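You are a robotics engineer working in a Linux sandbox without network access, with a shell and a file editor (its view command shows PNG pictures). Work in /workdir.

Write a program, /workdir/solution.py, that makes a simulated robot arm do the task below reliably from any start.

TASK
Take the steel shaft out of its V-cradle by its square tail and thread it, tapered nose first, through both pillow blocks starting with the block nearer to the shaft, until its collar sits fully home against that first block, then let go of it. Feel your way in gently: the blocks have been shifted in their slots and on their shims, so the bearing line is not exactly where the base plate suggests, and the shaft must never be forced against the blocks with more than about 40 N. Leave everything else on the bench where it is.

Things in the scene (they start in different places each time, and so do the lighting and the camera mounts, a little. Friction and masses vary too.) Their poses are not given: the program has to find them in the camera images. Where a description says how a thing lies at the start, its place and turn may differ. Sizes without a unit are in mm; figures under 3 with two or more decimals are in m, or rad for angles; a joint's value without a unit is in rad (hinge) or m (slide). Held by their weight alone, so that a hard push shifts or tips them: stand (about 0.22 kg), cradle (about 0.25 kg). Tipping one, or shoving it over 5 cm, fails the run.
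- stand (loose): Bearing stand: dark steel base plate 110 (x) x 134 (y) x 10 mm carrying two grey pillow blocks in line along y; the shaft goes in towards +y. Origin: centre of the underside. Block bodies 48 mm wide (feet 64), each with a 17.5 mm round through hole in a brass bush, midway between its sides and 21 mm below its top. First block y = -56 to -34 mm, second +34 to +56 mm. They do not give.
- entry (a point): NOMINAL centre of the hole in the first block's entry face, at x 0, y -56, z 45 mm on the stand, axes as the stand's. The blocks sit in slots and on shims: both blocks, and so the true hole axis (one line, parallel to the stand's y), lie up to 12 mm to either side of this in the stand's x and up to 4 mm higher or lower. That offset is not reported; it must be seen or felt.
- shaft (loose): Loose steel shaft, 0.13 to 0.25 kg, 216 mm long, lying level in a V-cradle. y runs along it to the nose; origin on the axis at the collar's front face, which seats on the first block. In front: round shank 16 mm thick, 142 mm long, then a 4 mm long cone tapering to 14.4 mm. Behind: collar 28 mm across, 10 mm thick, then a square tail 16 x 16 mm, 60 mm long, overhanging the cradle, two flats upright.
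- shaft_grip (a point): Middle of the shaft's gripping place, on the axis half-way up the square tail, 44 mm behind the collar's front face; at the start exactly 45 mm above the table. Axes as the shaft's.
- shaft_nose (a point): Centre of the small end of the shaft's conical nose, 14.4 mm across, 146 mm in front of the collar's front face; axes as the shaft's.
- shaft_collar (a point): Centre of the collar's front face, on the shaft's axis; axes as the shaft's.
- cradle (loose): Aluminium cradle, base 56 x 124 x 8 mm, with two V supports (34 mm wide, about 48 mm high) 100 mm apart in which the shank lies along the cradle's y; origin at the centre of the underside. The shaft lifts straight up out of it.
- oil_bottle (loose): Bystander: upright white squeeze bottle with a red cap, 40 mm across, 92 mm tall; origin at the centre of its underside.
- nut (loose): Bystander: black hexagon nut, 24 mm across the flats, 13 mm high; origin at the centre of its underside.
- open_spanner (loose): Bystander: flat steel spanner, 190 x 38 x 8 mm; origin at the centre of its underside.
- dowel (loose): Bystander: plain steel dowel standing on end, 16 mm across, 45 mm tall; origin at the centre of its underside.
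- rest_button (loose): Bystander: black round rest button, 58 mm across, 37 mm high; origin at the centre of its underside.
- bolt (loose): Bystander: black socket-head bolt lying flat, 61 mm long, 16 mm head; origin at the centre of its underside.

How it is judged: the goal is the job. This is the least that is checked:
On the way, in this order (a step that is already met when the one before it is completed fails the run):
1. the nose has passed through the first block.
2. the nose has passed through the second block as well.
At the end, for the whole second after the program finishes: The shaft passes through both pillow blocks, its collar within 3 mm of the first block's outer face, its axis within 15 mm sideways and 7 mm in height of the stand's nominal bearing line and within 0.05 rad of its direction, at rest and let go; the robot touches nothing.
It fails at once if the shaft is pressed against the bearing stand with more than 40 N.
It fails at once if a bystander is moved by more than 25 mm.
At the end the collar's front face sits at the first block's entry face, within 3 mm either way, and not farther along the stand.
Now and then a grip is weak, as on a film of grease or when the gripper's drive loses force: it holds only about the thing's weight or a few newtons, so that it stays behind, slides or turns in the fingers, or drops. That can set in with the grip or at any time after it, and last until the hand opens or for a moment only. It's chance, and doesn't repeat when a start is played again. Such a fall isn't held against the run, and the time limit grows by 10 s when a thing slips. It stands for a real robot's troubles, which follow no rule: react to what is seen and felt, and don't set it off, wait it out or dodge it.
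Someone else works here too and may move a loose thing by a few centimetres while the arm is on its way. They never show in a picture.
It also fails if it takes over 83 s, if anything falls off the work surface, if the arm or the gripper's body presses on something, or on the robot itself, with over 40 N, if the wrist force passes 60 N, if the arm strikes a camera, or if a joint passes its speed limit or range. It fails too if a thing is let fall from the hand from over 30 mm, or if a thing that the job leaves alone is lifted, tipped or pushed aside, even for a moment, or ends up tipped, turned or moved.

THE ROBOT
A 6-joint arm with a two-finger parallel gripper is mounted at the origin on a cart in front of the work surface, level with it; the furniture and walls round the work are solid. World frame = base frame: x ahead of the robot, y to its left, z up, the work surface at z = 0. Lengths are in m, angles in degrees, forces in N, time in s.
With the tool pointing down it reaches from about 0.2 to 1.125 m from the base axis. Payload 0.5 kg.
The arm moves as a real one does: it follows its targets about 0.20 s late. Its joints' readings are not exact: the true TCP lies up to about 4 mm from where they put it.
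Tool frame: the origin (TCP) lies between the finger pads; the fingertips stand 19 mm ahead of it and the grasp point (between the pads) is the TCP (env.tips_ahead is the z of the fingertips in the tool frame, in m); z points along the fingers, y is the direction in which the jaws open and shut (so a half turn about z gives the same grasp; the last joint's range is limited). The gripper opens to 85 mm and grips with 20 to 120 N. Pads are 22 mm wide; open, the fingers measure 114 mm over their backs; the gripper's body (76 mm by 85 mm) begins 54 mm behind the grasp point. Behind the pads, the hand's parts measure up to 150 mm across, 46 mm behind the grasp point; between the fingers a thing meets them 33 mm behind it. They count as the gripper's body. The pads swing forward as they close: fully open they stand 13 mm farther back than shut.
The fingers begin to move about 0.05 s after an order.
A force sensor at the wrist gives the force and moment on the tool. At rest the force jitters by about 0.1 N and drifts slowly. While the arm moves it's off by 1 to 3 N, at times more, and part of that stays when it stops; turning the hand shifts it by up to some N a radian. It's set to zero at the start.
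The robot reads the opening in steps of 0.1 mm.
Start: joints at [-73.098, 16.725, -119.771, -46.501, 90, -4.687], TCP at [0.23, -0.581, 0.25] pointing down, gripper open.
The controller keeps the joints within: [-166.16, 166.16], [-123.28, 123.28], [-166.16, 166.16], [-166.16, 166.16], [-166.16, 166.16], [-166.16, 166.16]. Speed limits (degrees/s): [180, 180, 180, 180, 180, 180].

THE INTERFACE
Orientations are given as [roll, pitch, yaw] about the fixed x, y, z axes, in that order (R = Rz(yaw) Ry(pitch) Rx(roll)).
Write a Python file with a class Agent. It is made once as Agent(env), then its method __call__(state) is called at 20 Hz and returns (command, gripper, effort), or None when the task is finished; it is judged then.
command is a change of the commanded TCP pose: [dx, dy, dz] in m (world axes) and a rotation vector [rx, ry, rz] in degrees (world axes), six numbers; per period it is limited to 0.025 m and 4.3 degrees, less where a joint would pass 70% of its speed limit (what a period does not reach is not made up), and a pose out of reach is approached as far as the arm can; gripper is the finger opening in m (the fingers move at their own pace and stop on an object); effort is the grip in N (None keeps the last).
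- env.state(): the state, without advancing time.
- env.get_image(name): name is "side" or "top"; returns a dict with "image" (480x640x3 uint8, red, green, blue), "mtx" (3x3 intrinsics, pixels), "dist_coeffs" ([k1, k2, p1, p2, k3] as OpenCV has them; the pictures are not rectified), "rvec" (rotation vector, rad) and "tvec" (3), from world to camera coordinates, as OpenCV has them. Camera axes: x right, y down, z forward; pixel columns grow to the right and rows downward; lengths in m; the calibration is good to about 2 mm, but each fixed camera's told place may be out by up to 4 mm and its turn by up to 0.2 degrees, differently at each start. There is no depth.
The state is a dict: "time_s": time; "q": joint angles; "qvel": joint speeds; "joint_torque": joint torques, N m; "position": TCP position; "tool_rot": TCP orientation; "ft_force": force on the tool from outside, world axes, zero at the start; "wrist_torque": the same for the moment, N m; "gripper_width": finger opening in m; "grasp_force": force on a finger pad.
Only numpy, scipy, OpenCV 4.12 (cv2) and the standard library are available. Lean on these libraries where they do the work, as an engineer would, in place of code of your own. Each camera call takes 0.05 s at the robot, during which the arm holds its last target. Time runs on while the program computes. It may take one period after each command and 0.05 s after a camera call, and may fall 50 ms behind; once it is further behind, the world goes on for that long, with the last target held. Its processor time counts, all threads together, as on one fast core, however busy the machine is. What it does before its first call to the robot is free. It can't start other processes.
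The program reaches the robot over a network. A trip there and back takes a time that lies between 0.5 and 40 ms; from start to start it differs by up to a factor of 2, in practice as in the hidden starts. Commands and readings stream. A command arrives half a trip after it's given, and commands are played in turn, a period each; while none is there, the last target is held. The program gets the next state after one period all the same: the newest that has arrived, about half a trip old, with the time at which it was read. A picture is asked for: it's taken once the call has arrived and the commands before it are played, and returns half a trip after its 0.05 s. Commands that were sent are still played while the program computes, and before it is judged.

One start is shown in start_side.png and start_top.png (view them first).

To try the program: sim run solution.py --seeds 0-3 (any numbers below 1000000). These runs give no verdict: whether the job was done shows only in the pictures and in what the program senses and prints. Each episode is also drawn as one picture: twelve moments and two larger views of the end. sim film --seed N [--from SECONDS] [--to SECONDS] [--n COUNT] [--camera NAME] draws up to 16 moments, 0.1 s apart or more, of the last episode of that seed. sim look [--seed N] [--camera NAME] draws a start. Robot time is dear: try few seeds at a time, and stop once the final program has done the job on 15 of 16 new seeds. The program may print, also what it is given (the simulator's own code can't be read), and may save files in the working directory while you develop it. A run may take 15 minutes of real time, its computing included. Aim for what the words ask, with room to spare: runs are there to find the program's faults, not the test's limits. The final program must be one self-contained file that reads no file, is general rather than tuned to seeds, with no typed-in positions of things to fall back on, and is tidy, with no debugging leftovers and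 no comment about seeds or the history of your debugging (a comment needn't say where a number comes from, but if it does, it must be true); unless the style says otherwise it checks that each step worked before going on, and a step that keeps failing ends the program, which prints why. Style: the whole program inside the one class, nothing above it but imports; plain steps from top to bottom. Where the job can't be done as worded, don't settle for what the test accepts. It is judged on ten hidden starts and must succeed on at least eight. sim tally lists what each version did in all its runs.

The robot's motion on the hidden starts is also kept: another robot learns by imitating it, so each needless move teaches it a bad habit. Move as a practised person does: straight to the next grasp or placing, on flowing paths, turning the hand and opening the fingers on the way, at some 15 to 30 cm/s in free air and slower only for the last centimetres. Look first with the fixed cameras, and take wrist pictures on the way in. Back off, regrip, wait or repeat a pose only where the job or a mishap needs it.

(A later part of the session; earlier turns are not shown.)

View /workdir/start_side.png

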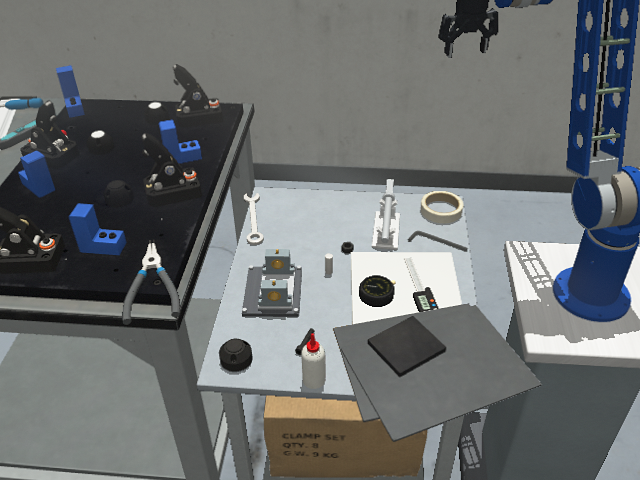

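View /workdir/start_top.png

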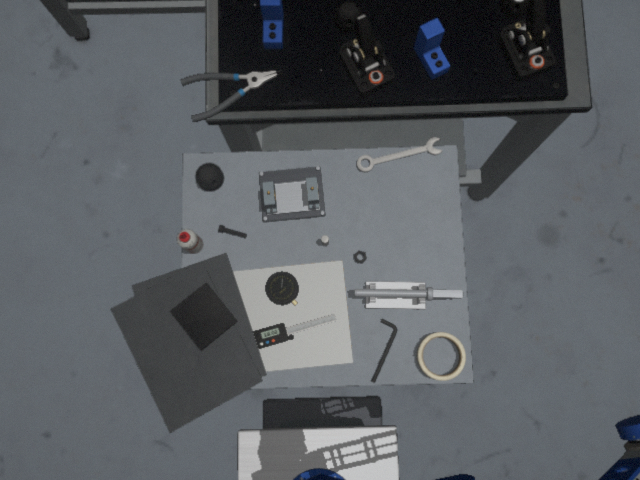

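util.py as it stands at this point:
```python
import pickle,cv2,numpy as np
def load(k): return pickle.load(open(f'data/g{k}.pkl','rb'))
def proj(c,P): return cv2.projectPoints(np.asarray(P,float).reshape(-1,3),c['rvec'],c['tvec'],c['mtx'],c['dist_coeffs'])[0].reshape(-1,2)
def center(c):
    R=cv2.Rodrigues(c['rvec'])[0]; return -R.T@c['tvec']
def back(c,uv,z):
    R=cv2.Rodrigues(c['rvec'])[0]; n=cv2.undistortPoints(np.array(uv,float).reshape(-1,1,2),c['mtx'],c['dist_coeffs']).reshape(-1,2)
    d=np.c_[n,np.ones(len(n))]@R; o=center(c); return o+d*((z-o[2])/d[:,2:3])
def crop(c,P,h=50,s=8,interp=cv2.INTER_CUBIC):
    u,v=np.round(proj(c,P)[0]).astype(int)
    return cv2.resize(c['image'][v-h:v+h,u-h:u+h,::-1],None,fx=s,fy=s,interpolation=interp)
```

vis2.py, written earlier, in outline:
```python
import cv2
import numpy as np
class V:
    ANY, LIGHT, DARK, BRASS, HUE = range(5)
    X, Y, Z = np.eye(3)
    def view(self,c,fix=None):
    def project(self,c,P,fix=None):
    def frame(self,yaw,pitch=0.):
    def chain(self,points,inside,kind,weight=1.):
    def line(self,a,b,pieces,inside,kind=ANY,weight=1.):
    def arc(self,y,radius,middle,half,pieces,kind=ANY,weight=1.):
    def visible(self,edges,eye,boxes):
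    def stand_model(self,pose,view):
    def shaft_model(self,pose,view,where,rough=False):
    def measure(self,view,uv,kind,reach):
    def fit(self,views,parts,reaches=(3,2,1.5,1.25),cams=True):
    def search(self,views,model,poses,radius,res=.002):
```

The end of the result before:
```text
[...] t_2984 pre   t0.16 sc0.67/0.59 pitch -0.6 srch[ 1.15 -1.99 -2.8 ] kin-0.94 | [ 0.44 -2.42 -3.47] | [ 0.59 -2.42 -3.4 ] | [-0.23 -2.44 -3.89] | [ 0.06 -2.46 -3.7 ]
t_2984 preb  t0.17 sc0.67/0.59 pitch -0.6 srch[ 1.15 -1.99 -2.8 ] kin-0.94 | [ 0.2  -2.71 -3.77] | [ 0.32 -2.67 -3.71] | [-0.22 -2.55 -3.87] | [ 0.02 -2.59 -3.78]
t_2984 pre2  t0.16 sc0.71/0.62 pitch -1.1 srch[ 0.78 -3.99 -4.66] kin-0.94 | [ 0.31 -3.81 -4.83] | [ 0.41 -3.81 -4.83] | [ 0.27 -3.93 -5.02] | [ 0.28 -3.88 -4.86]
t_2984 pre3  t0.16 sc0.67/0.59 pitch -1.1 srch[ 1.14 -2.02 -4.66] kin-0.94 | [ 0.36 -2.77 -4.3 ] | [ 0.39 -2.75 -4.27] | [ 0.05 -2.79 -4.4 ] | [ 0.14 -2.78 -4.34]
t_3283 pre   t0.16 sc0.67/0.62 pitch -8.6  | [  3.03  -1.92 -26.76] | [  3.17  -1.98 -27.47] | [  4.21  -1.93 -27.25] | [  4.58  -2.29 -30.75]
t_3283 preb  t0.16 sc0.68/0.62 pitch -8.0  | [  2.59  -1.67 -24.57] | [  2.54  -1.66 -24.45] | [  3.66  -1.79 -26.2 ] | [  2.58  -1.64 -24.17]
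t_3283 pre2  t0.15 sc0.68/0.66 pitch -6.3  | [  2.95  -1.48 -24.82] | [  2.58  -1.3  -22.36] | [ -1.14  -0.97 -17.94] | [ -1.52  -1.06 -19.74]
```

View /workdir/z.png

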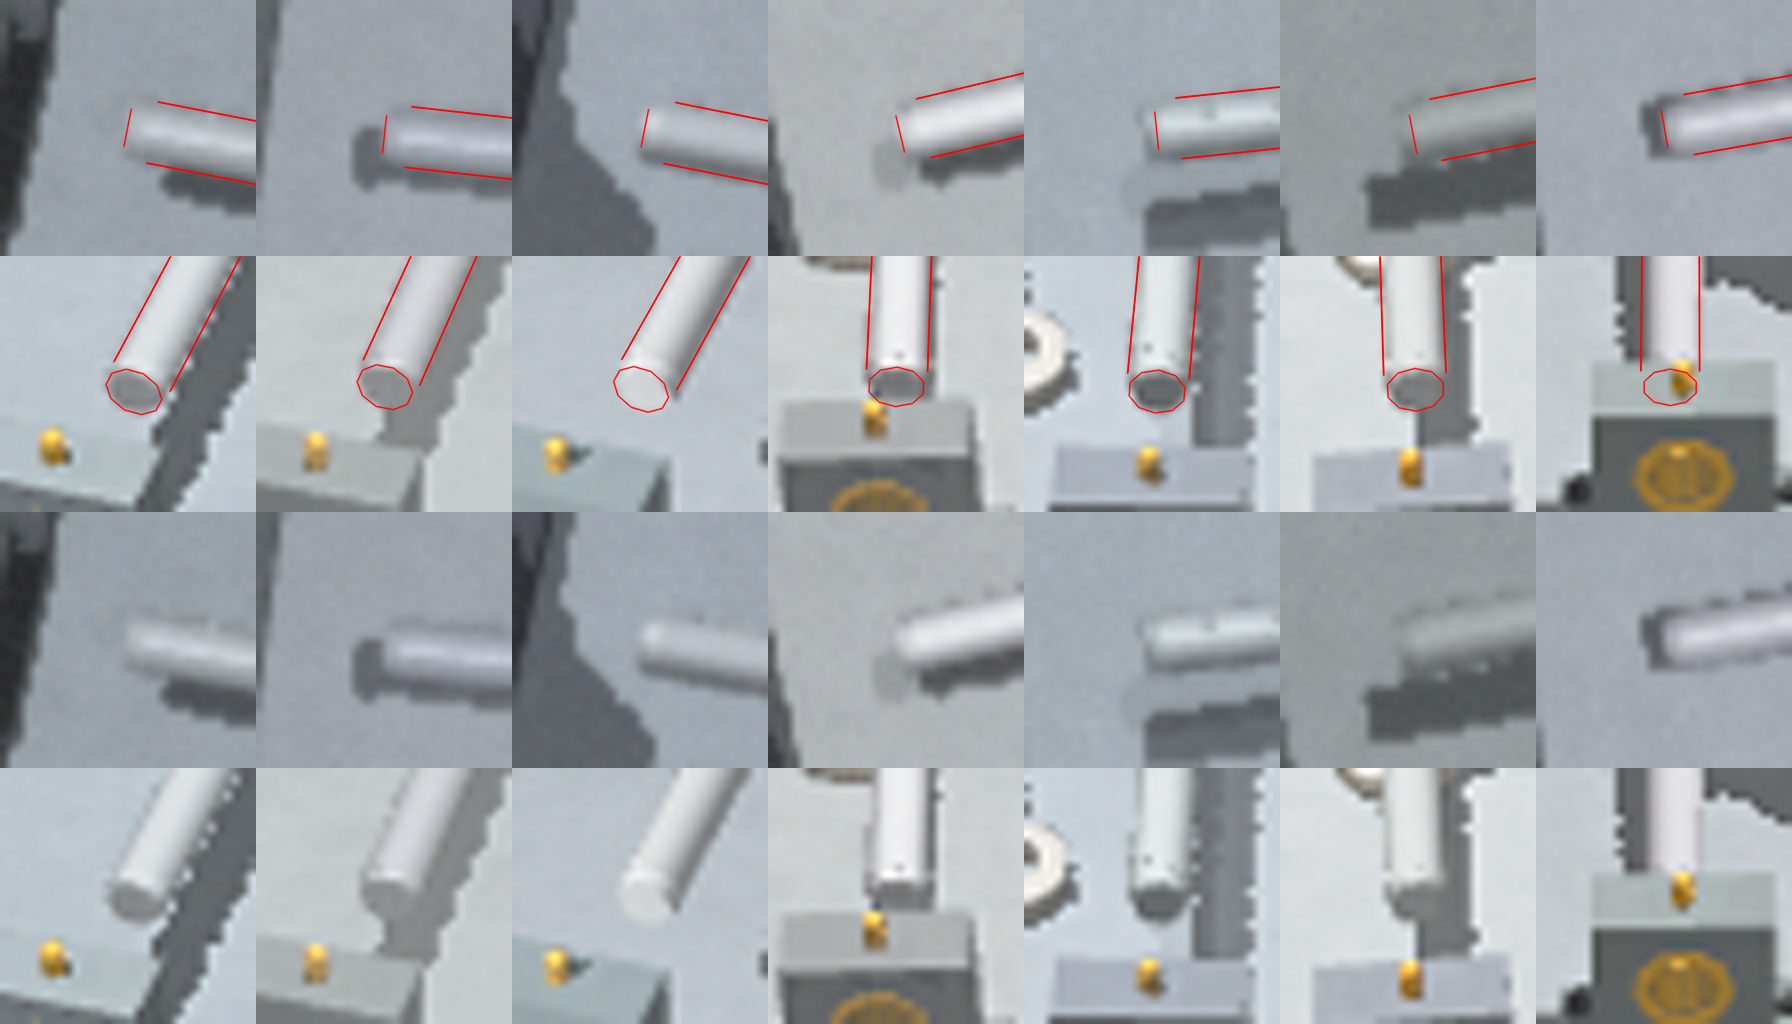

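```bash
cd /workdir; cat > t9.py <<'E'
from util import *
import glob
from scipy.spatial.transform import Rotation as Rot
np.set_printoptions(suppress=True,linewidth=200,precision=2)
for f in sorted(glob.glob('logs/t_*')):
    log,pics,notes=pickle.load(open(f,'rb'))
    ph=[l[0] for l in log]; i=ph.index('close'); j=ph.index('hover')
    o=lambda k:(log[k][1]['position']-log[k][2])*1e3
    r=lambda k:np.degrees((Rot.from_euler('xyz',log[k][1]['tool_rot'],degrees=True)*Rot.from_rotvec(log[k][3]).inv()).as_rotvec())
    print(log[0][1]['position']*1e3,o(i-4),o(i+5),o(i+20),'|',o(j+4),o(j+8),o(j+12),r(j+12),np.diff([l[1]['time_s'] for l in log[j+8:j+15]]))
i=ph.index('lift')
for l in log[i:i+22]: print(round(l[1]['time_s'],2),round(l[2][2]*1e3,1),round(l[1]['position'][2]*1e3-1.2,1))
print([ (round(l[1]['time_s'],2),round(l[1]['gripper_width']*1e3,1)) for l in log[:14]])
E
python3 t9.py
```

```text
[ 229.75 -580.41  249.14] [ 0.28 -0.83  1.6 ] [ 0.24 -0.79  1.23] [-0.02 -0.85  1.22] | [ 0.05 -1.04  1.4 ] [ 0.29 -0.94  1.47] [ 0.05 -2.83  1.47] [-0.01 -0.02 -0.  ] [0.05 0.05 0.05 0.05 0.43 0.05]
[ 229.75 -580.41  249.15] [ 0.27 -0.84  1.6 ] [ 0.23 -0.8   1.23] [-0.07 -0.78  1.21] | [ 0.05 -1.05  1.39] [ 0.29 -0.95  1.48] [-0.05 -2.82  1.27] [-0.01 -0.02 -0.  ] [0.05 0.05 0.05 0.05 0.42 0.05]
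[ 229.75 -580.41  249.14] [ 0.31 -0.87  1.61] [ 0.27 -0.83  1.24] [ 0.38 -0.93  1.31] | [ 0.41 -1.07  1.68] [ 0.6  -0.98  1.7 ] [ 0.18 -2.83  1.68] [ 0.   -0.05 -0.  ] [0.05 0.05 0.05 0.05 0.43 0.05]
[ 229.75 -580.41  249.15] [ 0.31 -0.87  1.61] [ 0.27 -0.84  1.24] [-0.21 -0.55  1.15] | [ 0.2  -1.02  1.56] [ 0.39 -0.96  1.57] [ 0.9  -2.84  1.37] [-0.02 -0.02 -0.  ] [0.05 0.05 0.05 0.05 0.43 0.05]
[ 229.75 -580.41  249.15] [ 0.28 -0.84  1.6 ] [ 0.23 -0.8   1.23] [ 0.31 -0.84  1.31] | [-0.33 -0.99  1.25] [ 0.49 -1.05  1.66] [ 0.96 -2.84  1.82] [-0.02 -0.03 -0.01] [0.05 0.05 0.05 0.05 0.42 0.05]
[ 229.75 -580.41  249.14] [ 0.29 -0.83  1.6 ] [ 0.25 -0.8   1.23] [ 0.15 -0.79  1.26] | [ 0.75 -1.28  1.92] [ 0.97 -1.21  1.94] [ 2.01 -2.76  2.32] [-0.02 -0.09 -0.  ] [0.05 0.05 0.05 0.05 0.43 0.05]
5.16 47.0 45.0
5.33 51.0 45.0
5.38 57.0 45.0
5.42 63.0 45.0
5.47 69.0 45.1
5.53 75.0 46.0
5.58 81.0 48.8
5.62 85.5 53.6
5.67 88.0 59.5
5.72 89.0 65.8
5.78 89.5 72.0
5.83 89.7 77.4
5.88 89.9 81.6
5.92 89.9 84.5
5.97 90.0 86.4
6.03 90.0 87.7
6.08 90.0 88.6
6.12 90.0 89.0
6.17 90.0 89.3
6.22 90.0 89.4
6.28 90.0 89.5
6.33 90.0 89.6
[(0.0, 85.4), (0.38, 85.4), (0.42, 80.9), (0.47, 74.4), (0.53, 67.5), (0.57, 60.2), (0.62, 52.8), (0.68, 50.1), (0.72, 50.0), (0.78, 50.0), (0.82, 50.0), (0.88, 50.0), (0.93, 50.0), (0.97, 50.0)]
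```

```bash
cd /workdir; cat > solution.py <<'E'
from collections import deque

import cv2
import numpy as np
from scipy.interpolate import BPoly
from scipy.spatial.transform import Rotation


class Agent:
    """Takes the shaft from its cradle and threads it through both pillow blocks.

    The steps are generators: each `yield` is one control period. Units are m, rad, N.
    A stand pose is (x, y, z of the middle of the bore line, yaw, sideways offset of the plate).
    A shaft pose is (x, y, z of the gripping place, yaw, pitch).
    "Depth" is how far the nose is past the first block's entry face.
    """

    class Mishap(Exception):
        """A step did not work, but the job may still be saved."""

    class Failure(Exception):
        """The job cannot go on."""

    PERIOD = 0.05
    X, Y, Z = np.eye(3)

    COLLAR, NOSE = 0.044, 0.190         # ahead of the gripping place
    ENTRY = 0.056                       # entry face, before the middle of the stand
    SECOND, HOME = 0.090, 0.146         # depths of the second block and of the seated shaft
    BLOCKS = np.array([[[-0.024, -0.056, -0.035], [0.024, -0.034, 0.021]],
                       [[-0.024, 0.034, -0.035], [0.024, 0.056, 0.021]]])
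    AXIS_HEIGHT = 0.045                 # of the shaft in the cradle and of the nominal bore
    LOWEST = 0.026                      # TCP height that keeps the fingertips off the table
    OPEN, GRIP = 0.046, 120
    SAG = 0.004                         # pitch of the shaft in the pads under its own weight
    LOOK = np.array([0, -0.045, 0.038])  # nose relative to the entry while both are measured

    # Uncertainty of the held shaft: sideways, along, up, yaw, pitch.
    FRESH_GRIP = np.array([0.01, 0.0008, 0.0004, 0.003, 0.004])
    DOUBTFUL_GRIP = np.array([0.01, 0.0012, 0.001, 0.003, 0.05])
    STAND_DOUBT = np.array([0.02, 0.02, 0.003, 0.1, 0.01])

    # Where the nose tries next (sideways, up) when it meets a face instead of the hole.
    PROBES = 0.001 * np.array([[0, 0], [0, 2], [0, -2], [1.9, -1], [1.9, 1], [-1.9, 1], [-1.9, -1]])

    # Kinds of model edge: any contrast, lighter inside, darker inside, brass inside, change of hue.
    ANY, LIGHT, DARK, BRASS, HUE = range(5)

    def __init__(self, env):
        cv2.setNumThreads(1)
        self.env = env
        self.steps = self.run()
        self.goal = None
        self.opening, self.effort = 0.085, self.GRIP
        self.holding = False
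        self.recent = deque(maxlen=6)
        self.corrections = {"top": np.zeros(6), "side": np.zeros(6)}

    def __call__(self, state):
        self.read(state)
        self.recent.append(np.r_[state["ft_force"], state["wrist_torque"]])
        if self.goal is None:
            self.goal = self.start = self.tcp
            self.goal_turn = self.pointing_down(np.radians(state["tool_rot"][2]))
        goal, turn = self.goal, self.goal_turn
        try:
            next(self.steps)
        except StopIteration:
            return None
        except self.Failure as reason:
            print(f"Stopped: {reason}.")
            return None
        rotation = (self.goal_turn * turn.inv()).as_rotvec(degrees=True)
        return np.r_[self.goal - goal, rotation], self.opening, self.effort

    # ------------------------------------------------------------------ the job

    def run(self):
        self.survey()
        for _ in range(7):
            try:
                if not self.holding:
                    yield from self.reach()
                    yield from self.grasp()
                if self.nose()[1] < 0 or np.hypot(*self.nose()[::2]) > 0.012:
                    yield from self.line_up()
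                    yield from self.approach()
                yield from self.thread()
                yield from self.let_go()
                self.check_home()
                print("Done: the shaft is home.")
                return
            except self.Mishap as reason:
                print(f"{self.state['time_s']:.1f} s: {reason}.")
                yield from self.recover()
        raise self.Failure("too many mishaps")

    def survey(self):
        """Finds the stand and the shaft, and makes the two cameras agree on both."""
        top, side = views = self.pictures()
        stand = self.stand_from_bushes(side, self.AXIS_HEIGHT)
        guesses = [np.r_[stand[:4], offset] for offset in np.arange(-0.012, 0.013, 0.002)]
        seen = self.search([top], self.stand_edges, guesses, 0.018)[0][1]
        top["correction"][:2] = stand[:2] - seen[:2]
        stand[4] = seen[4]
        (stand,), support = self.fit(views, [(self.stand_edges, stand, self.STAND_DOUBT)], calibrate=True)
        if support < 0.4:
            raise self.Failure("the stand does not look as expected")

        middle = self.unproject(top, top["mtx"][:2, 2], self.AXIS_HEIGHT)[0]
        score, shaft = self.find_shaft(views, middle, (0.3, 0.45), np.arange(0, 2 * np.pi, 0.08),
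                                       [(self.AXIS_HEIGHT, 0)], cradle=True)
        if score < 0.3:
            raise self.Failure("no shaft in sight")
        (self.stand, self.shaft), _ = self.fit(
            views, [(self.stand_edges, stand, self.STAND_DOUBT), self.cradled(shaft)], calibrate=True)
        self.lies = "cradle"
        if (self.stand[:3] - self.shaft[:3]) @ self.axes(self.stand[3])[:, 1] < 0:
            self.stand = self.stand * [1, 1, 1, 1, -1] + [0, 0, 0, np.pi, 0]

    def reach(self):
        """Swoops down on the tail, with a last look on the way in case it has been moved."""
        self.opening, self.effort = self.OPEN, self.GRIP
        for _ in range(3):
            place = np.r_[self.shaft[:2], max(self.shaft[2], self.LOWEST)]
            turn = min((self.pointing_down(self.shaft[3] + quarter) for quarter in (-np.pi / 2, np.pi / 2)),
                       key=lambda r: (r * self.goal_turn.inv()).magnitude())
            height = max(self.goal[2] - place[2], 0.07) * self.Z
            path = [(place + 0.85 * height, 1), (place + 0.5 * height, 1), (place, 1)]
            checked, free = self.lies != "cradle", self.wrench()
            for _ in self.glide(path, turn, 0.28, ease=0.18 if self.lies == "cradle" else 0.7):
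                if not checked and self.goal[2] - place[2] < 0.065:
                    checked, free = True, self.wrench()
                    if self.shaft_has_moved():
                        break
                if (self.wrench(2) - free)[2] > 8:
                    self.goal = self.tcp
                    raise self.Mishap("the hand met something on the way down")
                yield
            else:
                return
            print("The shaft has been moved.")
            self.find_again()
        raise self.Mishap("the shaft keeps moving")

    def grasp(self):
        """Closes on the tail and notes how the shaft sits in the hand."""
        yield from self.wait(0.15)
        for _ in range(3):
            while self.opening > 0.012:
                self.empty = self.wrench(3) if self.state["grasp_force"] < 1 else self.empty
                self.opening -= 0.005
                yield
            self.opening = 0
            yield from self.wait(0.25)
            self.width = self.state["gripper_width"]
            if self.pads_are_tight():
                break
            self.opening = 0.032
            yield from self.wait(0.35)
        else:
            raise self.Mishap("the fingers get no proper hold of the tail")
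        self.holding, self.weight, self.swung = True, None, False
        self.picked = self.goal, self.goal_turn
        self.offset = self.goal - self.tcp
        self.note_grip(self.shaft - [0, 0, 0, 0, self.SAG])
        self.in_hand[:, 1] = 0          # the jaws centre the tail and square it up
        self.unseen_yaw = self.held_pose()[3]
        self.doubt = self.FRESH_GRIP if self.lies == "cradle" else self.DOUBTFUL_GRIP

    def line_up(self):
        """Carries the shaft to just before the stand and measures both there."""
        for _ in range(4):
            place, turn = self.hand_for(self.LOOK + 0.05 * self.swung * self.Z)
            lift = (0.06 if self.weight is None or self.swung else 0) * self.Z
            yield from self.watched(self.glide([(self.goal + lift, 0), (self.goal + lift, 0), (place, 1)], turn, 0.25))
            yield from self.watched(self.settle())
            if not self.grip_is_sound():
                raise self.Mishap("the hand no longer carries the shaft")
            views = self.pictures()
            self.measure_stand(views)
            self.measure_held_shaft(views)
            correction = (self.hand_for(self.LOOK)[1] * self.goal_turn.inv()).magnitude()
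            if np.linalg.norm(self.nose() - self.LOOK) < 0.015 and correction < 0.03:
                return
        raise self.Mishap("the shaft does not come into line")

    def approach(self):
        """Curves down onto the bore line."""
        path = [(self.hand_for(np.array([0, depth, 0]))[0], 1) for depth in (-0.04, -0.032, -0.016)]
        yield from self.watched(self.glide(path, self.hand_for(self.LOOK)[1], 0.12, end_speed=0.03))

    def thread(self):
        """Feeds the shaft in until the collar seats, probing round a hole that it misses."""
        self.free = self.wrench()
        aim, depth = np.zeros(3), max(self.nose()[1], -0.016)
        for face in (0, self.SECOND):
            if depth > face + 0.006:
                continue
            centre = aim
            for sideways, up in self.PROBES:
                aim = centre + [sideways, 0, up]
                blocked, depth = yield from self.feed(aim, depth, face, face + 0.006)
                if not blocked:
                    break
                print(f"{self.state['time_s']:.1f} s: the nose met the block; feeling for the hole.")
                depth = face - 0.004
                yield from self.glide([(self.hand_for(aim + depth * self.Y)[0], 1)], self.goal_turn, 0.04)
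                yield from self.wait(0.2)
            else:
                raise self.Mishap("the nose does not find the hole")
        seated, _ = yield from self.feed(aim, depth, self.HOME, self.HOME + 0.028)
        if not seated:
            raise self.Mishap("the collar does not seat")

    def feed(self, aim, depth, face, end):
        """Advances along the bore, slowly near `face`, until the nose is at `end` or is stopped.

        Returns whether it was stopped at the face, and the commanded depth.
        """
        level, speed, paused, resisted = self.wrench(), 0.03, 0, 0
        while self.nose()[1] < end:
            nose, bore = self.nose(), self.axes(self.stand[3])
            if not 0.011 < self.state["gripper_width"] < 0.02:
                raise self.Mishap("the shaft has left the fingers")
            if nose[1] < -0.004:
                self.check_grip()
            if nose[1] < face - 0.004:
                level += 0.2 * (self.wrench(1) - level)
            force = (self.wrench(2) - self.free)[:3] @ bore
            rise = -(self.wrench(2) - level)[:3] @ bore[:, 1]
            resisted = resisted + 1 if rise > 4 or np.linalg.norm(force) > 12 else 0
            if resisted > 5:
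                if nose[1] < face - 0.005:
                    raise self.Mishap("the shaft binds")
                if nose[1] > face + 0.003:      # the tail has slid back between the pads
                    self.in_hand[0] -= (nose[1] - face) * self.in_hand[1]
                return True, depth

            # Give way to side forces, and steer against the joints' friction.
            side = force * [1, 0, 1]
            aim += 0.00004 * (side - side.clip(-2, 2)).clip(-3, 3)
            error = (aim - nose) * [1, 0, 1]
            wanted = np.clip((face - 0.002 - depth) / 0.2, 0.013, 0.055)
            if face == 0 and -0.004 < depth < 0.003 and np.linalg.norm(error) > 0.0006 + 0.00002 * paused:
                wanted, paused = 0, paused + 1
            speed = 0 if resisted else min(wanted, speed + 0.012)
            depth += speed * self.PERIOD
            place, turn = self.hand_for(aim + 0.6 * error.clip(-0.001, 0.001) + depth * self.Y)
            self.step_towards(place, turn)
            yield
        return False, depth

    def let_go(self):
        """Opens the hand and lifts it clear."""
        self.shaft = self.held_pose()
        self.lies = "stand" if self.in_stand() else "loose"
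        self.holding, self.opening = False, self.OPEN
        for _ in range(20):
            yield
            if self.state["gripper_width"] > 0.03:
                break
        else:
            raise self.Failure("the hand does not open")
        above = self.goal + 0.06 * self.Z
        back = above + 0.04 * self.Z - 0.04 * self.axes(self.shaft[3])[:, 1]
        yield from self.glide([(above, 0), (back, 0)], self.goal_turn, 0.25, ease=0.05)
        yield from self.wait(0.15)

    def check_home(self):
        depth = self.find_in_stand()
        if depth < self.HOME - 0.004:
            raise self.Mishap("the collar is not home")

    # ------------------------------------------------------------------ mishaps

    def recover(self):
        """Ends with the shaft either soundly held clear of the stand, or released and found again."""
        yield from self.wait(0.4)
        if self.holding and self.state["gripper_width"] > 0.011:
            nose = self.nose()
            if -0.03 < nose[1] < self.SECOND + 0.01 and np.hypot(*nose[::2]) < 0.03:
                back = self.goal + (self.LOOK[1] - nose[1]) * self.axes(self.stand[3])[:, 1]
                yield from self.glide([(back, 0)], self.goal_turn, 0.06)
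                yield from self.wait(0.4)
            if not self.in_stand():
                self.width = self.state["gripper_width"]
                if self.weight and self.grip_is_sound() and not self.swung:
                    self.swung, self.doubt = True, self.DOUBTFUL_GRIP
                    return
                yield from self.put_down()
        if self.holding:
            yield from self.let_go()
        if self.lies == "stand":
            self.find_in_stand()
            return
        clear = self.goal + 0.3 * (self.start - self.goal)
        yield from self.glide([(np.r_[clear[:2], 0.2], 0)], self.goal_turn, 0.25, ease=0.05)
        yield from self.wait(0.2)
        self.find_again()

    def put_down(self):
        """Lowers the shaft where it came from if it is still above that place, else on the table."""
        place, turn = self.picked
        if np.linalg.norm((self.goal - place)[:2]) > 0.05:
            place = np.r_[self.goal[:2], self.LOWEST]
            turn = self.pointing_down(self.goal_turn.as_euler("xyz")[2])
        self.effort = 50                # lets the tail turn in the pads once the nose is down
        free, above = self.wrench(), np.r_[place[:2], self.goal[2]]
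        for _ in self.glide([(above, 1), (above, 1), (place, 1)], turn, 0.08, ease=0.6):
            if (self.wrench(2) - free)[2] > 9:
                self.goal = self.tcp + self.offset
                break
            yield
        yield from self.wait(0.25)

    def watched(self, motion):
        """Runs a motion with the shaft in the hand, and stops it if the shaft slips or strikes."""
        for _ in motion:
            if self.weight is not None:
                self.check_grip()
            elif self.tcp[2] - self.picked[0][2] > 0.025:
                if self.load(3) < 0.045:
                    raise self.Mishap("the shaft has not come up with the hand")
                self.weight = self.usual_load = self.load(3)
            elif not self.pads_are_tight():
                raise self.Mishap("the grip has weakened")
            yield

    def check_grip(self):
        jolt = abs(self.load(1) - self.usual_load) > 0.15
        lighter = self.load(6) < self.usual_load - max(0.7 * self.weight, 0.07)
        if jolt or lighter or not self.pads_are_tight():
            raise self.Mishap("the shaft has slipped")
        self.usual_load += 0.05 * (self.load(1) - self.usual_load)

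    def pads_are_tight(self):
        width = self.state["gripper_width"]
        return 0.011 < width < 0.0175 and abs(width - self.width) < 0.00025 and self.state["grasp_force"] > 0.7 * self.GRIP

    def grip_is_sound(self):
        return self.pads_are_tight() and self.load(4) > self.usual_load - 0.55 * self.weight

    # ------------------------------------------------------------------ sensing and geometry

    def read(self, state):
        self.state = state
        self.tcp = np.array(state["position"])
        self.turn = Rotation.from_euler("xyz", state["tool_rot"], degrees=True)

    def wrench(self, samples=6):
        return np.mean(list(self.recent)[-samples:], axis=0)

    def load(self, samples):
        """The nose-down moment that the shaft puts on the wrist."""
        return -(self.wrench(samples) - self.empty)[3:] @ self.axes(self.held_pose()[3])[:, 0]

    def note_grip(self, pose):
        """Stores the gripping place and the shaft's direction in the tool frame."""
        self.in_hand = self.turn.inv().apply([pose[:3] - self.tcp, self.axes(*pose[3:])[:, 1]])

    def held_pose(self):
        place, axis = self.turn.apply(self.in_hand)
        return np.r_[self.tcp + place, np.arctan2(-axis[0], axis[1]), np.arcsin(axis[2].clip(-1, 1))]

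    def nose(self):
        """The held shaft's nose relative to the entry: sideways, depth, up."""
        nose = self.tcp + self.turn.apply(self.in_hand[0] + self.NOSE * self.in_hand[1])
        return (nose - self.stand[:3]) @ self.axes(self.stand[3]) + self.ENTRY * self.Y

    def in_stand(self):
        nose = self.nose()
        return nose[1] > 0.01 and np.hypot(*nose[::2]) < 0.012

    def hand_for(self, nose):
        """The hand pose to command for the shaft to be parallel to the bore with its nose there."""
        bore = self.axes(self.stand[3])
        axis = self.in_hand[1] / np.linalg.norm(self.in_hand[1])
        across = np.cross(axis, -self.Z)
        across /= np.linalg.norm(across)
        turn = Rotation.from_matrix(bore @ np.array([across, axis, np.cross(across, axis)]))
        place = self.stand[:3] + bore @ (nose - (self.ENTRY + self.NOSE) * self.Y) - turn.apply(self.in_hand[0])
        return place + self.offset, turn

    @staticmethod
    def axes(yaw, pitch=0.0):
        cy, sy, cp, sp = np.cos(yaw), np.sin(yaw), np.cos(pitch), np.sin(pitch)
        return np.array([[cy, -sy * cp, sy * sp], [sy, cy * cp, -cy * sp], [0, sp, cp]])

    @staticmethod
    def pointing_down(yaw):
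        return Rotation.from_euler("xyz", [np.pi, 0, yaw])

    # ------------------------------------------------------------------ motion

    def glide(self, path, turn, speed, ease=0.12, end_speed=0.01, acceleration=0.6):
        """Follows a Bezier curve; `path` lists its control points as (position, share of the turn).

        Near the end the speed falls to `end_speed` with the time constant `ease`.
        """
        first = self.goal_turn
        rotation = (turn * first.inv()).as_rotvec()
        control = np.array([np.r_[point, share] for point, share in [(self.goal, 0), *path]])
        curve = BPoly(control[:, None], [0, 1])(np.linspace(0, 1, 121))
        chords = np.diff(curve * [1, 1, 1, 0.25 * np.linalg.norm(rotation)], axis=0)
        length = np.linalg.norm(chords, axis=1) + 1e-9
        along = np.r_[0, np.cumsum(length)]
        bend = np.linalg.norm(np.diff(chords / length[:, None], axis=0), axis=1) / length[1:]
        limit = np.r_[0.01, np.sqrt(acceleration / (bend + 1e-6)), speed]
        limit = np.minimum(limit.clip(0.01, speed), end_speed + (along[-1] - along) / ease)
        pace = np.sqrt((limit ** 2 + 2 * acceleration * abs(along[:, None] - along)).min(axis=1))
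        times = np.r_[0, np.cumsum(2 * length / (pace[1:] + pace[:-1]))]
        for time in np.linspace(0, times[-1], int(times[-1] / self.PERIOD) + 2)[1:]:
            point = np.array([np.interp(time, times, column) for column in curve.T])
            self.goal, self.goal_turn = point[:3], Rotation.from_rotvec(point[3] * rotation) * first
            yield

    def step_towards(self, place, turn):
        """One period's move towards a pose, at a limited pace."""
        rotation = (turn * self.goal_turn.inv()).as_rotvec()
        self.goal = self.goal + (place - self.goal).clip(-0.003, 0.003)
        self.goal_turn = Rotation.from_rotvec(rotation.clip(-0.015, 0.015)) * self.goal_turn

    def wait(self, seconds):
        for _ in range(round(seconds / self.PERIOD)):
            yield

    def settle(self):
        """Lets the arm catch up with its target."""
        for _ in range(16):
            before = self.tcp
            yield
            if np.linalg.norm(self.tcp - before) < 0.00015 and np.linalg.norm(self.goal - self.tcp) < 0.005:
                return

    # ------------------------------------------------------------------ finding things

    def stand_from_bushes(self, side, height):
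        """A rough stand pose from the two brass bushes, which face the side camera."""
        brass = cv2.inRange(cv2.cvtColor(side["image"], cv2.COLOR_RGB2HSV), (14, 70, 40), (32, 255, 255))
        _, _, stats, centres = cv2.connectedComponentsWithStats(brass)
        centres = centres[(stats[:, cv2.CC_STAT_AREA] > 35) & (stats[:, cv2.CC_STAT_AREA] < 200)]
        if len(centres) >= 2:
            points = self.unproject(side, centres, height)
            misfit = abs(np.linalg.norm(points[:, None] - points, axis=2) - self.SECOND)
            if misfit.min() < 0.008:
                pair = points[list(np.unravel_index(misfit.argmin(), misfit.shape))]
                near, far = sorted(pair, key=lambda point: np.linalg.norm(point - side["eye"]))
                axis = (near - far) / np.linalg.norm(near - far)
                return np.r_[(near + far) / 2 - 0.011 * axis, np.arctan2(-axis[0], axis[1]), 0]
        raise self.Failure("the stand's bushes are not in sight")

    def measure_stand(self, views):
        doubt = self.STAND_DOUBT * [1, 1, 0.1, 1, 0.03]
        (stand,), support = self.fit(views, [(self.stand_edges, self.stand, doubt)], reaches=(2, 1.25))
        if support < 0.5 or np.linalg.norm((stand - self.stand)[:2]) > 0.001:
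            stand = self.stand_from_bushes(views[1], self.stand[2])
            stand[3] += np.pi * round((self.stand[3] - stand[3]) / np.pi)
            stand[4] = self.stand[4]
            (stand,), support = self.fit(views, [(self.stand_edges, stand, doubt)])
            if support < 0.3:
                raise self.Failure("the stand does not look as expected")
        self.stand = stand

    def measure_held_shaft(self, views):
        """Corrects the shaft's pose in the hand, chiefly from the flat end of its nose."""
        expected = self.held_pose()
        drops = np.arange(-0.024, 0.5 if self.swung else 0.15, 0.012)
        found = self.search(views, lambda pose, view: self.shaft_edges(pose, view, rough=True),
                            [expected - [0, 0, 0, 0, drop] for drop in drops], 0.012)
        score, seen = found[0]
        if score < 0.35:
            raise self.Mishap("the shaft is not where the hand should have it")
        unturned_score, unturned = next(hit for hit in found if abs(hit[1][4] - expected[4]) < 0.02)
        if not self.swung and unturned_score > score - 0.03:
            seen = np.r_[unturned[:4], expected[4]]
        else:
            self.doubt = self.DOUBTFUL_GRIP

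        # The cameras' offset from the robot stays put while the hand turns, so an error
        # that now shows sideways was partly along the shaft when it was gripped.
        heading = expected[3] - np.arctan(np.sin(expected[3] - self.unseen_yaw))
        slide = self.axes(heading)[:, 0]
        seen[:3] = expected[:3] + slide * ((seen - expected)[:3] @ self.axes(expected[3])[:, 0])
        (pose,), _ = self.fit(views, [(self.shaft_edges, seen, self.doubt)], reaches=(2, 1.5, 1.25), heading=heading)
        self.note_grip(pose)
        self.unseen_yaw, self.swung = pose[3], False

    def find_shaft(self, views, centre, radius, yaws, attitudes, cradle):
        """Scans the top view for the shaft, then tries the best places in both views.

        `attitudes` lists the (height, pitch) it may have. Returns a score and a pose.
        """
        def outline(pose, view):
            return self.shaft_edges(pose, view, rough=True, tail=True, cradle=cradle)

        guesses = [np.r_[centre[:2] - 0.08 * self.axes(yaw)[:2, 1], attitudes[0][0], yaw, attitudes[0][1]]
                   for yaw in yaws]
        guesses = [np.r_[pose[:2], height, pose[3] + twist, pitch]
                   for _, pose in self.search(views[:1], outline, guesses, radius, cell=0.003)[:3]
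                   for height, pitch in attitudes for twist in (-0.03, 0, 0.03)]
        per_place = len(guesses) // 3
        return max((self.search(views, outline, guesses[i:i + per_place], 0.014)[0]
                    for i in range(0, len(guesses), per_place)), key=lambda hit: hit[0])

    def cradled(self, pose):
        """The shaft in its cradle, as a part for `fit`."""
        return (lambda pose, view: self.shaft_edges(pose, view, tail=True, cradle=True),
                pose, np.array([0.01, 0.01, 0.0001, 0.1, 0.001]))

    def shaft_has_moved(self):
        score, seen = self.search(self.pictures(["side"]),
                                  lambda pose, view: self.shaft_edges(pose, view, True, True, True),
                                  [self.shaft + [0, 0, 0, twist, 0] for twist in (-0.06, 0, 0.06)], 0.06)[0]
        return score < 0.25 or np.linalg.norm((seen - self.shaft)[:2]) > 0.007 or abs(seen[3] - self.shaft[3]) > 0.01

    def find_again(self):
        """Looks round the shaft's last place: it may be in the cradle, on the table or propped on something."""
        views = self.pictures()
        centre = self.shaft[:3] + 0.08 * self.axes(self.shaft[3])[:, 1]
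        yaws = self.shaft[3] + np.arange(-0.9, 0.91, 0.06)
        attitudes = [(self.AXIS_HEIGHT, 0)]
        if self.lies != "cradle":
            attitudes = [(0.016, -0.042), (0.014, 0.02), (0.01, 0.09), (0.008, 0.2), (0.024, -0.08),
                         (0.035, -0.15), (0.05, -0.22), (0.06, -0.28), (self.AXIS_HEIGHT, 0)]
        score, pose = self.find_shaft(views, centre, 0.15, yaws, attitudes, cradle=self.lies == "cradle")
        if score < 0.3:
            raise self.Failure("the shaft is not to be found")
        if self.lies == "cradle":
            part = self.cradled(pose)
        else:
            part = (lambda pose, view: self.shaft_edges(pose, view, tail=True),
                    pose, np.array([0.01, 0.01, 0.001, 0.1, 0.008]))
        (self.shaft,), _ = self.fit(views, [part], reaches=(2, 1.5, 1.25))

    def find_in_stand(self):
        """Finds the released shaft along the bore line and returns its depth."""
        views = self.pictures()
        self.measure_stand(views)
        bore = self.axes(self.stand[3])
        last = (self.shaft[:3] - self.stand[:3]) @ bore[:, 1] + self.ENTRY + self.NOSE
        guesses = []
        for depth in np.arange(last - 0.028, min(last + 0.01, self.HOME + 0.004), 0.002):
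            pitch = 0.068 if depth < self.SECOND else 0      # the play in one block lets the tail sink
            sink = 0.0007 if pitch == 0 else pitch * (self.NOSE + 0.011 - depth)
            place = self.stand[:3] + bore @ [0, depth - self.ENTRY - self.NOSE, -sink]
            guesses.append(np.r_[place, self.stand[3], pitch])
        score, self.shaft = self.search(
            views, lambda pose, view: self.shaft_edges(pose, view, rough=True, tail=True), guesses, 0)[0]
        if score < 0.15:
            self.lies = "loose"
            self.find_again()
        return (self.shaft[:3] - self.stand[:3]) @ bore[:, 1] + self.ENTRY + self.NOSE

    # ------------------------------------------------------------------ edge models
    # A model is a table of short edges: start (3), end (3), a point inside (3), kind, weight.
    # It is returned as a function from pose to world points, with the kinds and weights.

    def stand_edges(self, pose, view):
        eye = (view["eye"] - pose[:3]) @ self.axes(pose[3])
        edges = [self.line((s * 0.033, -0.027, -0.029), (s * 0.033, 0.027, -0.029), 5, (0, 0, -0.029), self.LIGHT, 0.5)
                 for s in (-1, 1)]      # the shim between the blocks
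        for front, rear in self.BLOCKS[:, :, 1]:
            top = (0, (front + rear) / 2, 0.021)
            for s, y in ((-1, front), (1, rear)):
                edges.append(self.line((s * 0.024, front + 0.003, 0.021), (s * 0.024, rear - 0.003, 0.021), 2, top))
                edges += [self.line((x * 0.006, y, 0.021), (x * 0.021, y, 0.021), 2, top) for x in (-1, 1)]
                if s * eye[1] > 0.4 * np.linalg.norm(eye):
                    edges.append(self.arc(y, 0.0128, 0, np.pi, 12, (0, y, 0), self.BRASS))
                    edges += [self.line((x * 0.024, y, 0.018), (x * 0.024, y, -0.009), 3, (0, y, 0), weight=0.5)
                              for x in (-1, 1)]
        blocks = self.visible(np.vstack(edges), eye, self.BLOCKS)

        base = np.array([pose[4], 0, -pose[2]])
        eye, edges = eye - base, []
        for s in (-1, 1):               # the plate's outline is its lower edge on the sides facing the camera
            z = 0 if s * eye[0] > 0.055 else 0.01
            edges.append(self.line((s * 0.055, -0.052, z), (s * 0.055, 0.052, z), 9, (0, 0, z), self.DARK))
            z = 0 if s * eye[1] > 0.067 else 0.01
            edges.append(self.line((-0.04, s * 0.067, z), (0.04, s * 0.067, z), 7, (0, 0, z), self.DARK))
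        with_feet = self.BLOCKS + [[-0.01, -0.004, 0], [0.01, 0.004, 0]]
        edges = np.vstack([blocks, self.visible(np.vstack(edges), eye, with_feet - base)])
        points = edges[:, :9].reshape(-1, 3, 3)
        on_plate = (np.arange(len(edges)) >= len(blocks))[:, None, None]
        return (lambda p: (points + on_plate * np.array([p[4], 0, -p[2]])) @ self.axes(p[3]).T + p[:3],
                edges[:, 9].astype(int), edges[:, 10])

    def shaft_edges(self, pose, view, rough=False, tail=False, cradle=False):
        """The shaft, with y measured from the collar's front face.

        Shading hides the round shank's true outline. The rough model therefore looks for a
        bright ridge that stops at the nose, and the exact one leans on the flat parts.
        """
        Y, nose = self.Y, self.NOSE - self.COLLAR
        eye = (view["eye"] - pose[:3]) @ self.axes(*pose[3:]) - self.COLLAR * Y
        facing = np.arctan2(eye[2], eye[0])
        up, across = np.array([[np.cos(facing), 0, np.sin(facing)], [np.sin(facing), 0, -np.cos(facing)]])
        edges = [self.arc(y, 0.014, facing, 1.2, 4, (0, y, 0), weight=1 if tail else 0.3) for y in (0, -0.01)]
        for s in (-1, 1):
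            if rough:
                flank = 0.0055 * s * across + 0.0058 * up
                for start, end, pieces, weight in ((0.01, 0.094, 7, 1), (0.094, 0.142, 4, 2), (0.156, 0.18, 2, -2)):
                    edges.append(self.line(flank + start * Y, flank + end * Y, pieces, 0.0058 * up, self.LIGHT, weight))
            else:
                ends = 0.008 * s * across + 0.006 * Y, 0.008 * s * across + 0.14 * Y
                edges.append(self.line(*ends, 10, 0 * Y, weight=0.5 if tail else 0.05))
                edges.append(self.line(*ends, 5, 0 * Y, self.HUE, 0.4))
            if tail:
                edges.append(self.line((s * 0.008, -0.014, 0.008), (s * 0.008, -0.067, 0.008), 5, (0, 0, 0.008)))
            if cradle:
                middle = (0, 0.0605, -0.037)
                edges.append(self.line((s * 0.028, 0.002, -0.037), (s * 0.028, 0.119, -0.037), 10, middle, self.LIGHT))
                edges += [self.line((s * 0.014, y, -0.037), (s * 0.026, y, -0.037), 1, middle, self.LIGHT)
                          for y in (-0.0015, 0.1225)]
        if tail:
            edges.append(self.line((-0.006, -0.07, 0.008), (0.006, -0.07, 0.008), 1, (0, 0, 0.008), weight=2))
        if rough:
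            edges.append(self.arc(nose, 0.0072, facing, 0.7, 2, 0 * Y, self.LIGHT, 4))
        if eye[1] - nose > 0.4 * np.linalg.norm(eye):
            edges.append(self.arc(nose, 0.0072, facing, np.pi, 10, nose * Y, weight=0.5 if rough else 2))
        elif not rough:
            edges.append(self.arc(nose, 0.0072, facing, 0.8, 1, 0 * Y))
        edges = np.vstack(edges)
        points = edges[:, :9].reshape(-1, 3, 3) + self.COLLAR * Y
        return lambda p: points @ self.axes(*p[3:]).T + p[:3], edges[:, 9].astype(int), edges[:, 10]

    def line(self, start, end, pieces, inside, kind=ANY, weight=1):
        return self.chain(np.linspace(start, end, pieces + 1), inside, kind, weight)

    def arc(self, y, radius, middle, half_angle, pieces, inside, kind=ANY, weight=1):
        """Part of a circle round the y axis, as chords that lie on it on average."""
        angles = np.linspace(middle - half_angle, middle + half_angle, pieces + 1)
        radius /= 1 - (2 * half_angle / pieces) ** 2 / 12
        points = np.column_stack([radius * np.cos(angles), np.full(pieces + 1, y), radius * np.sin(angles)])
        return self.chain(points, inside, kind, weight)

    @staticmethod
    def chain(points, inside, kind, weight):
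        edges = np.empty((len(points) - 1, 11))
        edges[:, :3], edges[:, 3:6], edges[:, 6:] = points[:-1], points[1:], (*inside, kind, weight)
        return edges

    @staticmethod
    def visible(edges, eye, boxes):
        """Leaves out the edges that a box hides from the eye."""
        ends = edges[:, :6].reshape(-1, 2, 3)
        keep = np.ones(len(edges), bool)
        for corners in boxes:
            crossings = (corners[:, None, None] - ends) / (eye - ends)
            enter, leave = crossings.min(axis=0).max(axis=2), crossings.max(axis=0).min(axis=2)
            keep &= ~((enter < leave) & (leave > 0.002)).any(axis=1)
        return edges[keep]

    # ------------------------------------------------------------------ cameras and model matching

    def pictures(self, names=("top", "side")):
        views = [dict(self.env.get_image(name), correction=self.corrections[name]) for name in names]
        self.read(self.env.state())
        for view in views:
            view["rgb"] = view["image"].astype(np.float32)
            view["rotation"] = cv2.Rodrigues(view["rvec"])[0]
            view["eye"] = -view["rotation"].T @ view["tvec"]
        return views

    @staticmethod
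    def project(view, points, nudge=0):
        """World points to pixels. The view's correction is a shift and a turn of the camera."""
        correction = view["correction"] + nudge
        local = (points - view["eye"] - correction[:3]) @ (cv2.Rodrigues(correction[3:])[0] @ view["rotation"]).T
        x, y = local[..., 0] / local[..., 2], local[..., 1] / local[..., 2]
        k1, k2, p1, p2, k3 = view["dist_coeffs"]
        r2 = x * x + y * y
        gain = 1 + r2 * (k1 + r2 * (k2 + r2 * k3)) + 2 * (p1 * y + p2 * x)
        return np.stack([x * gain + p2 * r2, y * gain + p1 * r2], axis=-1) @ view["mtx"][:2, :2].T + view["mtx"][:2, 2]

    @staticmethod
    def unproject(view, pixels, height):
        pixels = np.array(pixels, float).reshape(-1, 1, 2)
        rays = cv2.convertPointsToHomogeneous(cv2.undistortPoints(pixels, view["mtx"], view["dist_coeffs"]))[:, 0]
        rays = rays @ cv2.Rodrigues(view["correction"][3:])[0] @ view["rotation"]
        eye = view["eye"] + view["correction"][:3]
        return eye + rays * (height - eye[2]) / rays[:, 2:]

    @staticmethod
    def inward_normals(flat):
        """Unit normals of model edges laid out in two dimensions."""
        normals = (flat[:, 1] - flat[:, 0])[:, ::-1] * [1, -1]
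        side = np.where(((flat[:, 2] - flat[:, 0]) * normals).sum(axis=1) < 0, -1, 1)
        return normals * (side / np.linalg.norm(normals, axis=1))[:, None]

    def search(self, views, model, poses, radius, cell=0.002):
        """Slides each pose over the table by up to `radius`, matching edge directions.

        Returns (score, best shifted pose) for every pose, the highest score first.
        """
        poses = np.array(poses)
        height = poses[0, 2]
        steps = np.rint(np.broadcast_to(radius, 2) / cell).astype(int)
        totals = [0] * len(poses)
        for view in views:
            eye = view["eye"] + view["correction"][:3]
            models = [model(pose, view) for pose in poses]
            flats = [place(pose) - eye for (place, _, _), pose in zip(models, poses)]
            flats = [(eye + rays * (height - eye[2]) / rays[..., 2:])[..., :2] for rays in flats]
            corners = np.vstack(flats)[:, :2].reshape(-1, 2)
            origin = poses[0, :2] + (np.floor((corners.min(axis=0) - poses[0, :2]) / cell) - steps - 2) * cell
            size = ((corners.max(axis=0) - origin) / cell).astype(int) + steps + 4
            field = self.direction_field(view, origin, size, cell, height)
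            for i, (flat, (_, kind, weight)) in enumerate(zip(flats, models)):
                nx, ny = self.inward_normals(flat).T
                either, signed = kind == self.ANY, 1.0 * (kind == self.LIGHT) - (kind == self.DARK)
                values = np.column_stack([either * (nx * nx - ny * ny), either * 2 * nx * ny, signed * nx, signed * ny])
                dots = np.linspace(flat[:, 0], flat[:, 1], 11)[1::2]
                dots = np.rint((dots - origin) / cell).astype(int)
                low, high = dots.min(axis=(0, 1)), dots.max(axis=(0, 1)) + 1
                template = np.zeros((*(high - low)[::-1], 4), np.float32)
                np.add.at(template, (dots[..., 1] - low[1], dots[..., 0] - low[0]),
                          values * weight[:, None] / (len(dots) * weight.clip(0).sum()))
                window = field[low[1] - steps[1]:high[1] + steps[1], low[0] - steps[0]:high[0] + steps[0]]
                totals[i] += cv2.matchTemplate(window, template, cv2.TM_CCORR) / len(views)
        hits = []
        for pose, total in zip(poses, totals):
            _, score, _, at = cv2.minMaxLoc(total)
            hits.append((score, pose + np.r_[(at - steps) * cell, 0, 0, 0]))
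        return sorted(hits, key=lambda hit: -hit[0])

    def direction_field(self, view, origin, size, cell, height):
        """Edge directions, without and with sign, of the picture laid onto a level plane."""
        x, y = np.meshgrid(*(origin[i] + cell * np.arange(0, size[i] + 8, 8) for i in (0, 1)))
        pixels = self.project(view, np.dstack([x, y, np.full_like(x, height)])).astype(np.float32)
        pixels = cv2.warpAffine(pixels, 8 * np.eye(2, 3), tuple(size))
        grey = cv2.remap(view["rgb"], pixels, None, cv2.INTER_LINEAR, borderMode=cv2.BORDER_REPLICATE)[..., 1]
        gx, gy = cv2.Sobel(grey, -1, 1, 0, scale=0.25), cv2.Sobel(grey, -1, 0, 1, scale=0.25)
        strength = np.sqrt(gx * gx + gy * gy + 10 ** 2)
        gx, gy = gx / strength, gy / strength
        return cv2.merge([gx * gx - gy * gy, 2 * gx * gy, gx, gy])

    def locate_edges(self, view, flat, kind, reach):
        """Finds each model edge in the picture within `reach` pixels: normals, offsets, confidences."""
        normals, rows = self.inward_normals(flat), np.arange(len(flat))
        offsets = np.arange(-reach - 1.25, reach + 1.26, 0.25)
        along = np.linspace(flat[:, 0], flat[:, 1], 17, axis=1)[:, 1::2]
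        grid = along[:, :, None] + offsets[:, None] * normals[:, None, None]
        samples = cv2.remap(view["rgb"], grid.reshape(len(flat), -1, 2).astype(np.float32), None,
                            cv2.INTER_CUBIC, borderMode=cv2.BORDER_REPLICATE)
        profile = samples.reshape(*grid.shape[:3], 3).mean(axis=1)
        slope = profile[:, 6:-2] - profile[:, 2:-6]
        hue = profile / (profile.sum(axis=2, keepdims=True) + 1)
        response = np.stack([np.linalg.norm(slope, axis=2) / 3 ** 0.5, slope.mean(axis=2), -slope.mean(axis=2),
                             0.4 * (slope[..., 0] - slope[..., 2]),
                             3000 * np.linalg.norm(hue[:, 8:] - hue[:, :-8], axis=2)])[kind, rows].clip(0)
        before, here, after, offsets = response[:, :-2], response[:, 1:-1], response[:, 2:], offsets[5:-5]
        merit = (here >= before) * (here > after) * np.sqrt(here) * np.exp(-(offsets / reach) ** 2)
        best = merit.argmax(axis=1)
        before, here, after = before[rows, best], here[rows, best], after[rows, best]
        fraction = (0.125 * (before - after) / np.minimum(before - 2 * here + after, -1e-6)).clip(-0.25, 0.25)
        confidence = (merit.max(axis=1) > 0) * here ** 2 / (here ** 2 + 10 ** 2)
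        return normals, offsets[best] + fraction, confidence

    def fit(self, views, parts, reaches=(3, 2, 1.5, 1.25), calibrate=False, heading=0):
        """Robust Gauss-Newton fit of models to the edges in the pictures.

        Each part is (model, first pose, its uncertainty in axes turned by `heading`). With
        `calibrate` the cameras' corrections are fitted too. Returns the poses and the share
        of the model edges that the pictures bear out.
        """
        count = 5 * len(parts)
        camera_doubt = np.tile([0.0025] * 3 + [0.002] * 3, len(views) * calibrate)
        prior = np.concatenate([pose for _, pose, _ in parts] + [0 * camera_doubt])
        whiten = np.diag(1 / np.concatenate([doubt for _, _, doubt in parts] + [camera_doubt]))
        whiten[:3, :3] = whiten[:3, :3] @ self.axes(heading).T
        stiffness = whiten.T @ whiten
        poses = prior[:count].reshape(-1, 5).copy()
        for reach in reaches:
            blocks = []
            for v, view in enumerate(views):
                for i, pose in enumerate(poses):
                    place, kind, weight = parts[i][0](pose, view)
                    flat = self.project(view, place(pose))
                    normals, offsets, confidence = self.locate_edges(view, flat, kind, reach)
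                    weight = weight * np.minimum(np.linalg.norm(flat[:, 1] - flat[:, 0], axis=1) / 5, 1)
                    columns = np.r_[5 * i:5 * i + 5, count + 6 * v:count + 6 * v + 6 * calibrate]
                    jacobian = np.zeros((len(flat), len(prior)))
                    for column, nudge in zip(columns, 1e-5 * np.eye(11)):
                        moved = self.project(view, place(pose + nudge[:5]), nudge[5:]) - flat
                        jacobian[:, column] = (moved[:, :2].mean(axis=1) * normals).sum(axis=1) / 1e-5
                    blocks.append((jacobian, offsets, confidence, weight))
            jacobian, offsets, confidence, weight = map(np.concatenate, zip(*blocks))
            now = np.concatenate([poses.ravel()] + [view["correction"] for view in views] * calibrate)
            step = np.zeros(len(prior))
            for scale in reach / np.array([1, 2, 2.5, 2.5]):
                trust = weight * confidence / (1 + ((offsets - jacobian @ step) / scale) ** 2) ** 2 / 0.35 ** 2
                step = np.linalg.solve(jacobian.T @ (trust[:, None] * jacobian) + stiffness,
                                       jacobian.T @ (trust * offsets) + stiffness @ (prior - now))
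            poses += step[:count].reshape(-1, 5)
            for view, change in zip(views, step[count:].reshape(-1, 6)):
                view["correction"] += change
        return poses, (weight * confidence) @ (abs(offsets - jacobian @ step) < 0.6) / weight.sum()
E
cat > off.py <<'E'
from util import *
import time,sys,glob
from solution import Agent
from vis2 import draw as _d
np.set_printoptions(suppress=True,linewidth=200,precision=2)
class Env:
    def __init__(s,top,side,st): s.c={'top':top,'side':side}; s.st=st
    def get_image(s,n): return s.c[n]
    def state(s): return s.st
class A(Agent):
    verbose=False
    def search(s,*a,**k):
        r=super().search(*a,**k); s.tr.append(round(r[0][0],2)); return r
    def fit(s,*a,**k):
        r=super().fit(*a,**k); s.tr.append(('f',round(float(r[1]),2))); return r
def mk(top,side,st): a=A(Env(top,side,st)); a.tr=[]; return a
U=np.array([1e3,1e3,1e3,57.3,1e3]); US=np.array([1e3,1e3,1e3,57.3,57.3])
if __name__=='__main__':
    for k in range(16):
        d=load(k); a=mk(d['top'],d['side'],d['state']); t=time.process_time(); a.survey(); t=time.process_time()-t
        t2=time.process_time(); m=a.shaft_has_moved(); t2=time.process_time()-t2
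        print(k,round(t,2),a.stand*U,a.shaft*US,a.tr,m,round(t2,3))
E
OMP_NUM_THREADS=1 python3 off.py
```

```text
0 0.93 [657.03  97.2   47.73 -11.12  -7.59] [ 454.63 -272.71   44.99  350.18    0.  ] [0.83, ('f', 0.78), 0.6, 0.73, 0.28, 0.29, ('f', 0.77), 0.8] False 0.012
1 0.92 [647.5   96.45  45.6   10.19   4.26] [ 433.44 -315.75   45.      4.11    0.01] [0.9, ('f', 0.91), 0.48, 0.23, 0.77, 0.55, ('f', 0.78), 0.78] False 0.013
2 0.94 [632.46  87.85  44.69   1.88   9.48] [ 428.02 -134.29   44.99  195.09   -0.  ] [0.94, ('f', 0.92), 0.47, 0.24, 0.25, 0.5, ('f', 0.74), 0.54] False 0.012
3 0.96 [663.2   40.1   46.24  -9.35  -2.44] [ 518.64 -288.49   44.99  354.69   -0.  ] [0.92, ('f', 0.91), 0.56, 0.7, 0.3, 0.54, ('f', 0.78), 0.75] False 0.013
4 0.97 [613.6    3.09  44.11  -4.92  10.47] [671.64 -91.63  45.   194.7   -0.  ] [0.92, ('f', 0.93), 0.53, 0.32, 0.22, 0.25, ('f', 0.57), 0.38] True 0.013
5 0.97 [648.08  17.51  43.45  -9.65  -3.1 ] [ 433.72 -154.83   45.    164.85    0.  ] [0.93, ('f', 0.89), 0.49, 0.57, 0.24, 0.25, ('f', 0.7), 0.59] False 0.012
6 0.95 [651.82   9.89  46.24  -2.89 -11.96] [ 415.56 -321.72   44.98  352.65   -0.01] [0.91, ('f', 0.91), 0.49, 0.76, 0.2, 0.55, ('f', 0.82), 0.83] False 0.012
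Traceback (most recent call last):
  File "/workdir/off.py", line 20, in <module>
    d=load(k); a=mk(d['top'],d['side'],d['state']); t=time.process_time(); a.survey(); t=time.process_time()-t
                                                                           ~~~~~~~~^^
  File "/workdir/solution.py", line 114, in survey
    raise self.Failure("no shaft in sight")
solution.Agent.Failure: no shaft in sight
```

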